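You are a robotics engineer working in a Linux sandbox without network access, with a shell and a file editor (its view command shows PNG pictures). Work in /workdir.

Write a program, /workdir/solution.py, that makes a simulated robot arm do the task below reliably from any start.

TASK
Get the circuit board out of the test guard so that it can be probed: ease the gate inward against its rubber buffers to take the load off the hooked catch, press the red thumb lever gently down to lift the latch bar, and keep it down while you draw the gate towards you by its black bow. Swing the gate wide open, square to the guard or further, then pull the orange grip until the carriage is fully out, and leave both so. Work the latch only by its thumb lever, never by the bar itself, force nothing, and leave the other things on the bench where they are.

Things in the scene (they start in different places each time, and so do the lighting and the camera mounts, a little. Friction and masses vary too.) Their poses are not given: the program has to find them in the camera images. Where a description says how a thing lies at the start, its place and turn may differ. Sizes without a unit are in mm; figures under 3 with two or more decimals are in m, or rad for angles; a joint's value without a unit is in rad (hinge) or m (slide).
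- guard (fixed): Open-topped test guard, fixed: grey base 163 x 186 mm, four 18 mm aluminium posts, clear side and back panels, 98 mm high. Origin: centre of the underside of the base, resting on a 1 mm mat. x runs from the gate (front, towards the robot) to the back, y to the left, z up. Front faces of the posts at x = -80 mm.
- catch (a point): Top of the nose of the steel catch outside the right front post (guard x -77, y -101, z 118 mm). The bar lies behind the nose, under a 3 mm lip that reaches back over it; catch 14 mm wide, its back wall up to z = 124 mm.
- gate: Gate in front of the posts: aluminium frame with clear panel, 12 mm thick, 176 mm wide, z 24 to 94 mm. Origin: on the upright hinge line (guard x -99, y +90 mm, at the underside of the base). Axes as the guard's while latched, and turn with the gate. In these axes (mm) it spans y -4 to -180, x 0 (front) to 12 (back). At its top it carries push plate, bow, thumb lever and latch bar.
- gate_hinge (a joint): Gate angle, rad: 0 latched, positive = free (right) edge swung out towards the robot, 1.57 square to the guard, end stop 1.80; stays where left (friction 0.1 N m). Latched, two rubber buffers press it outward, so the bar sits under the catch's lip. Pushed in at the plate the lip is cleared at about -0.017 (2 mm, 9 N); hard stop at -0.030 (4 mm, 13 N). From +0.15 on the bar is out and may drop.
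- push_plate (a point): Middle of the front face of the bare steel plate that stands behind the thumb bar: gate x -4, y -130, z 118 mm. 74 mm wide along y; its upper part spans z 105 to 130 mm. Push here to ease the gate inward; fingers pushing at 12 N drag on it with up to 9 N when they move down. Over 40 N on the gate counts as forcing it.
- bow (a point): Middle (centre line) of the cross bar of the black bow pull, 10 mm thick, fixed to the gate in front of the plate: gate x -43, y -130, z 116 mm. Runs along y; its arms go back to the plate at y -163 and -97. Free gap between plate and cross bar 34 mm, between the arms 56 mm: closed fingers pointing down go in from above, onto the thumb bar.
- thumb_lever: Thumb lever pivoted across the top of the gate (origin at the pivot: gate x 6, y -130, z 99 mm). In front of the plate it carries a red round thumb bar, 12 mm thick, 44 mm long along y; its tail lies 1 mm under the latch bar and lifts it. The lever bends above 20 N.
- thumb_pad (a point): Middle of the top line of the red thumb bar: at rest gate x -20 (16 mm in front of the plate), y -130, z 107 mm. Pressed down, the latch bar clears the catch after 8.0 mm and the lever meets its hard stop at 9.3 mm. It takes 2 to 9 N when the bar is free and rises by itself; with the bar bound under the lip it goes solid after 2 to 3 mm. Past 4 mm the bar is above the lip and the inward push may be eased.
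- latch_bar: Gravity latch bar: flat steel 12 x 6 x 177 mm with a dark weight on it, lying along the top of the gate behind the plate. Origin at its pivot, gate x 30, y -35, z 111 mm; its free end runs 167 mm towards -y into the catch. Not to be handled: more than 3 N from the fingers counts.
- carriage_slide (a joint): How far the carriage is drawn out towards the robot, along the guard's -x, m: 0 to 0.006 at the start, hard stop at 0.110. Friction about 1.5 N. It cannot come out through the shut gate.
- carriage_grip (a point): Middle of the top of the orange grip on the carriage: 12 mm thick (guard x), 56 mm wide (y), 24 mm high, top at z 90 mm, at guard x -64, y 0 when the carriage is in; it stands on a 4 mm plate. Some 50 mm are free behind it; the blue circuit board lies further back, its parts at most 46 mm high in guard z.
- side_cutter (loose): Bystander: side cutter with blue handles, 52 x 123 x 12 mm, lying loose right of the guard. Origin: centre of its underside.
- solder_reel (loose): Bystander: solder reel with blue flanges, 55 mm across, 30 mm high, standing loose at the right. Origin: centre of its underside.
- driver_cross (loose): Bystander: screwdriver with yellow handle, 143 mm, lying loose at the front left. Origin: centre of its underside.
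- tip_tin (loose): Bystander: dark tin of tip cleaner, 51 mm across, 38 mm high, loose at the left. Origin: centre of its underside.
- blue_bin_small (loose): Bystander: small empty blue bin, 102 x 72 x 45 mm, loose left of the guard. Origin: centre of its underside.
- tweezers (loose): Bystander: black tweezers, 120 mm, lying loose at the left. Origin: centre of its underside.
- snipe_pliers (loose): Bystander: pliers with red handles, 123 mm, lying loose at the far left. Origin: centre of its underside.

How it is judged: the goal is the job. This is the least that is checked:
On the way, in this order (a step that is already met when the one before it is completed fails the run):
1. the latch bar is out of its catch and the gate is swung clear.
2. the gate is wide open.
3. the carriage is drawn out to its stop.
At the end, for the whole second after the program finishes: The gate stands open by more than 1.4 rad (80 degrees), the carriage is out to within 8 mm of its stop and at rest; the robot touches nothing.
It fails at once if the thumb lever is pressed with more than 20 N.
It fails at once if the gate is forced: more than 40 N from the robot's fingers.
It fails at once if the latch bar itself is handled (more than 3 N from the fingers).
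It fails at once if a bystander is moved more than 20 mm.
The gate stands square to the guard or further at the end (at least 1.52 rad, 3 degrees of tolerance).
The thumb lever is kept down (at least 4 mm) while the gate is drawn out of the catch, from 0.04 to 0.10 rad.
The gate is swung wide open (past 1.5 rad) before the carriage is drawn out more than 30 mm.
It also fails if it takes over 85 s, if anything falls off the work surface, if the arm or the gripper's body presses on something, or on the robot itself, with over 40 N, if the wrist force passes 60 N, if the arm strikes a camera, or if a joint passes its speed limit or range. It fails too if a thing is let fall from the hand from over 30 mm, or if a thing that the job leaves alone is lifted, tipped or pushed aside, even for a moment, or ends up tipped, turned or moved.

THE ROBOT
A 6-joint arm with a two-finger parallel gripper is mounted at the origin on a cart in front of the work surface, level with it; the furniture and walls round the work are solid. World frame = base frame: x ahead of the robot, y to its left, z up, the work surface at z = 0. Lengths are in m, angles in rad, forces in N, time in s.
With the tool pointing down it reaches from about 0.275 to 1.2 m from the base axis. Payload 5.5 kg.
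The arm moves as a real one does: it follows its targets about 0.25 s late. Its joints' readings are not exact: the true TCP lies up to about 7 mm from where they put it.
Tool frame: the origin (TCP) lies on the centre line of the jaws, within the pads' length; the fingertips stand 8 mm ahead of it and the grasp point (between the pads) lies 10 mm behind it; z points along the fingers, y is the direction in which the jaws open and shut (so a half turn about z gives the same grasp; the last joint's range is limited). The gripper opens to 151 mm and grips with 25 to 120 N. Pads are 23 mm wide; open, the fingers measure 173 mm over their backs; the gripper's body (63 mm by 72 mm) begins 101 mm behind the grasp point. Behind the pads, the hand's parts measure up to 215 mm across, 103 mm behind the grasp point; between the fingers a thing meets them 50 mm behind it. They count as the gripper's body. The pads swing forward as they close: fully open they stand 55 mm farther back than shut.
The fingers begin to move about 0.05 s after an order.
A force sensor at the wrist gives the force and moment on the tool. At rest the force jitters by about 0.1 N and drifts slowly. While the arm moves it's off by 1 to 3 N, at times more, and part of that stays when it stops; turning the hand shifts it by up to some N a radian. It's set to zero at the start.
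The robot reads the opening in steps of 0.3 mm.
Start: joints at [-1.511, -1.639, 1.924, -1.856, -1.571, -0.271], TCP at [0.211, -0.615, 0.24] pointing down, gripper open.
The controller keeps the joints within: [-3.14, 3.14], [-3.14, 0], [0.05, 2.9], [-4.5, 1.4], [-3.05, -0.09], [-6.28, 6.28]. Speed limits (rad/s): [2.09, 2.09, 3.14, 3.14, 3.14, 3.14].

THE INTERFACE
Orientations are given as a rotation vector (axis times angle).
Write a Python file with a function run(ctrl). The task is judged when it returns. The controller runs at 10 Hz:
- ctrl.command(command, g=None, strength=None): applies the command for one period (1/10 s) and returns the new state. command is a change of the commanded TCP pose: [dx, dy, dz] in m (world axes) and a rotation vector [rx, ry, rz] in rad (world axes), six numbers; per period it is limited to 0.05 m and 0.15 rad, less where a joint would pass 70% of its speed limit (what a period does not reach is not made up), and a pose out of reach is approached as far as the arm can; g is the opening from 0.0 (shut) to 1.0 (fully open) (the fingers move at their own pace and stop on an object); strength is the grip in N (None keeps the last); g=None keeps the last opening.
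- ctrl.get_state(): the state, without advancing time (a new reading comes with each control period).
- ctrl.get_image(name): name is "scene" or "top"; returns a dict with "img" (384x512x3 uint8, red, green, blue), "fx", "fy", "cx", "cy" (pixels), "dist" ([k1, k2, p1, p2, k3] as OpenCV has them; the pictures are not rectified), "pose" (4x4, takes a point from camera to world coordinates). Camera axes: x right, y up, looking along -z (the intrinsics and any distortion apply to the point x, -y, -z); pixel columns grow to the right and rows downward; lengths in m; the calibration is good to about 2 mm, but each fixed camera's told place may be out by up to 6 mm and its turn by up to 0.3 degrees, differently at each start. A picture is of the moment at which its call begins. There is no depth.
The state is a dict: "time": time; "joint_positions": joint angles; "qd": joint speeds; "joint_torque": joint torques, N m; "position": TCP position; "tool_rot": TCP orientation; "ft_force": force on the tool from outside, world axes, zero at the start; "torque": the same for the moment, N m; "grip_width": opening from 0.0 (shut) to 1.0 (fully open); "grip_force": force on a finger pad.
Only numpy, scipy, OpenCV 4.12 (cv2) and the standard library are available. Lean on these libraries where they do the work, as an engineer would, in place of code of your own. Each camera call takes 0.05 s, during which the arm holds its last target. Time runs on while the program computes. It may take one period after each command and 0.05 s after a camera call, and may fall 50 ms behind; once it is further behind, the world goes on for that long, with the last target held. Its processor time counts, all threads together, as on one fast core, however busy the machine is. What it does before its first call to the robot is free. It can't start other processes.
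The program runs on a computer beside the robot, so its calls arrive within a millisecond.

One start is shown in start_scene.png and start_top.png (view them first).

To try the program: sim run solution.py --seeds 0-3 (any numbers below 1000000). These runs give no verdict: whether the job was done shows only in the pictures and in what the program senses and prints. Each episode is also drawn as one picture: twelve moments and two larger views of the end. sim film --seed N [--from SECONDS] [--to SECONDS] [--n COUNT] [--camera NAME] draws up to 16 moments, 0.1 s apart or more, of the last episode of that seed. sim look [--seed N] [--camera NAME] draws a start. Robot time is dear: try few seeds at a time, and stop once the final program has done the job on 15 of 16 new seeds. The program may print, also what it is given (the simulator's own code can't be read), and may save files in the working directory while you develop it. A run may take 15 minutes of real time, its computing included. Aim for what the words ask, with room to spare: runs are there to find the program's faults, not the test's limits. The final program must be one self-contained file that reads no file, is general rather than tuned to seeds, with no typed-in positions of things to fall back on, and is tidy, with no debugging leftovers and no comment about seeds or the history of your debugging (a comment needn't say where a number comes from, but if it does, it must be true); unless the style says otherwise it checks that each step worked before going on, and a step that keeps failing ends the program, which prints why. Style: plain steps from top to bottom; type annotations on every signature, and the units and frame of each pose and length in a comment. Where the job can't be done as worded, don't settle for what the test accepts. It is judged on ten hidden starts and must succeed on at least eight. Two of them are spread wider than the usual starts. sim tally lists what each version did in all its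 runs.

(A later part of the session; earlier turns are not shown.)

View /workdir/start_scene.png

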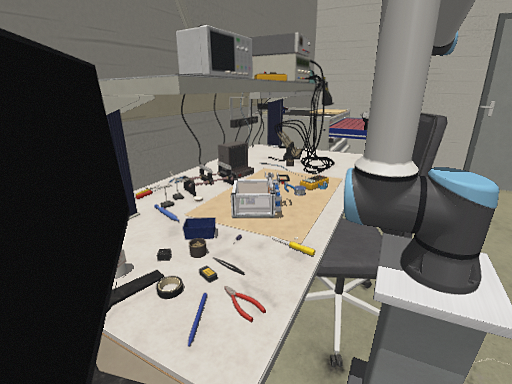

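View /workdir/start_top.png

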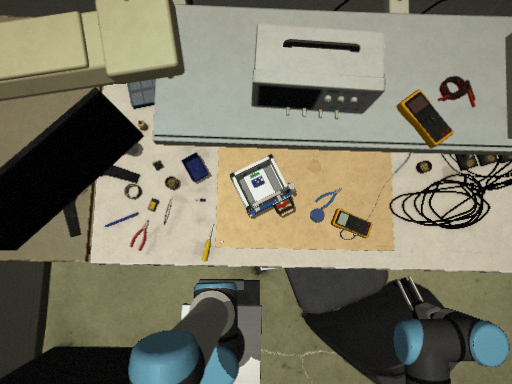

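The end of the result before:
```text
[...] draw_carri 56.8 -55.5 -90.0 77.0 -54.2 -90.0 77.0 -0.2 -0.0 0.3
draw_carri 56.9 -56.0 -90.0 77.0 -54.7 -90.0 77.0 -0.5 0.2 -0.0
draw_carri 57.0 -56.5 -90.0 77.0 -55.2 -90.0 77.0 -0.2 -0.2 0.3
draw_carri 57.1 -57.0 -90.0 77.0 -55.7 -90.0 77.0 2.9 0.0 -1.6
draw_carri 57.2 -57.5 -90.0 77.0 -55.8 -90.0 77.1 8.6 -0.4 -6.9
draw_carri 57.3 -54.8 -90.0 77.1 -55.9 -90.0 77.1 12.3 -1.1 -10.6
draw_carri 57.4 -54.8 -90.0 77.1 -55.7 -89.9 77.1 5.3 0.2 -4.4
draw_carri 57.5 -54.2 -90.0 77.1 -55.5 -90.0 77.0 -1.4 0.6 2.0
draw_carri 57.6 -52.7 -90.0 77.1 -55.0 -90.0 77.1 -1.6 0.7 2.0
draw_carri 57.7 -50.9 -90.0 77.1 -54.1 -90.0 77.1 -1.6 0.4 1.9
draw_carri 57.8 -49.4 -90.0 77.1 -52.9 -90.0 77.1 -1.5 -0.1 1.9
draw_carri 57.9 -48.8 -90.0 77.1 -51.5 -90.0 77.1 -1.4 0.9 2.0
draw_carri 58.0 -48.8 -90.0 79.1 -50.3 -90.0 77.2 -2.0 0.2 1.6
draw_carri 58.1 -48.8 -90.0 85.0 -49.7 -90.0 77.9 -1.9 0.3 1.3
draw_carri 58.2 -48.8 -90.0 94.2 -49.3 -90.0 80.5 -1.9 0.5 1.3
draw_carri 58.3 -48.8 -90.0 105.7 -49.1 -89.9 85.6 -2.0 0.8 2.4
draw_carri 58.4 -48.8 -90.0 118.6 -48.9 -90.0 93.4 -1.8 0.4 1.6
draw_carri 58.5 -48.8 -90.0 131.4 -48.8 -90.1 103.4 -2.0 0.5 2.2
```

```bash
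cd /workdir; (cat solution.py; cat <<'E'

def run(ctrl):
    hand=Hand(ctrl); g=feel_for_guard(hand,find_guard(ctrl.get_image('top'))); gate=gate_frame(g,0.)
    hand.move(gate.pose((-32,-190,140)),1.2); hand.move(gate.pose((-32,-190,108)),.7)
    print('right outer',hand.touch(gate,Y,6.,20,'r')); hand.move(gate.pose((-32,-186,140)),.7)
    enter_bow(hand,gate,1.)
    for y in (-125,-130,-135,-139):
        hand.move(gate.pose((-22,y,110)),.5); print('inner',hand.touch(gate,-X,4.,10,'r'),hand.force(gate))
    hand.move(gate.pose((-20,-133,110)),.5); print('right inner',hand.touch(gate,-Y,6.,20,'r'))
    hand.move(gate.pose((-20,-125,110)),.7); print('left inner',hand.touch(gate,Y,6.,20,'r'))
E
) > dev/e3.py; sim run dev/e3.py --seeds 13
```

```text
seed 13: ran (46.1 s, 0.15 s of it while the program computed)
  peaks (forces smoothed over 0.04 s; joint_speed as a share of its limit): {'wrist_N': 9.35, 'joint_speed': 0.24}
  printed:
    right outer [ -32.02297336 -178.52436176  108.04034187]
    inner [ -25.18962015 -125.0122077   110.09431939] [ 3.34710708 -0.22311803 -2.90530073]
    inner [ -25.20936759 -130.01998535  110.08944206] [ 3.25942006  0.16283847 -1.72523914]
    inner [ -25.21288968 -135.01151089  110.08621642] [ 2.00707078  0.34379411 -2.02126603]
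    inner [ -25.22786384 -138.99879173  110.07545841] [ 2.75856004  0.03076435 -2.03524698]
    right inner [ -20.02128608 -147.40790193  109.91418043]
    left inner [ -20.01134429 -112.32898062  110.03424667]
seed 13 drawn, picture: /workdir/pics/film_23_13.png
1 run
```

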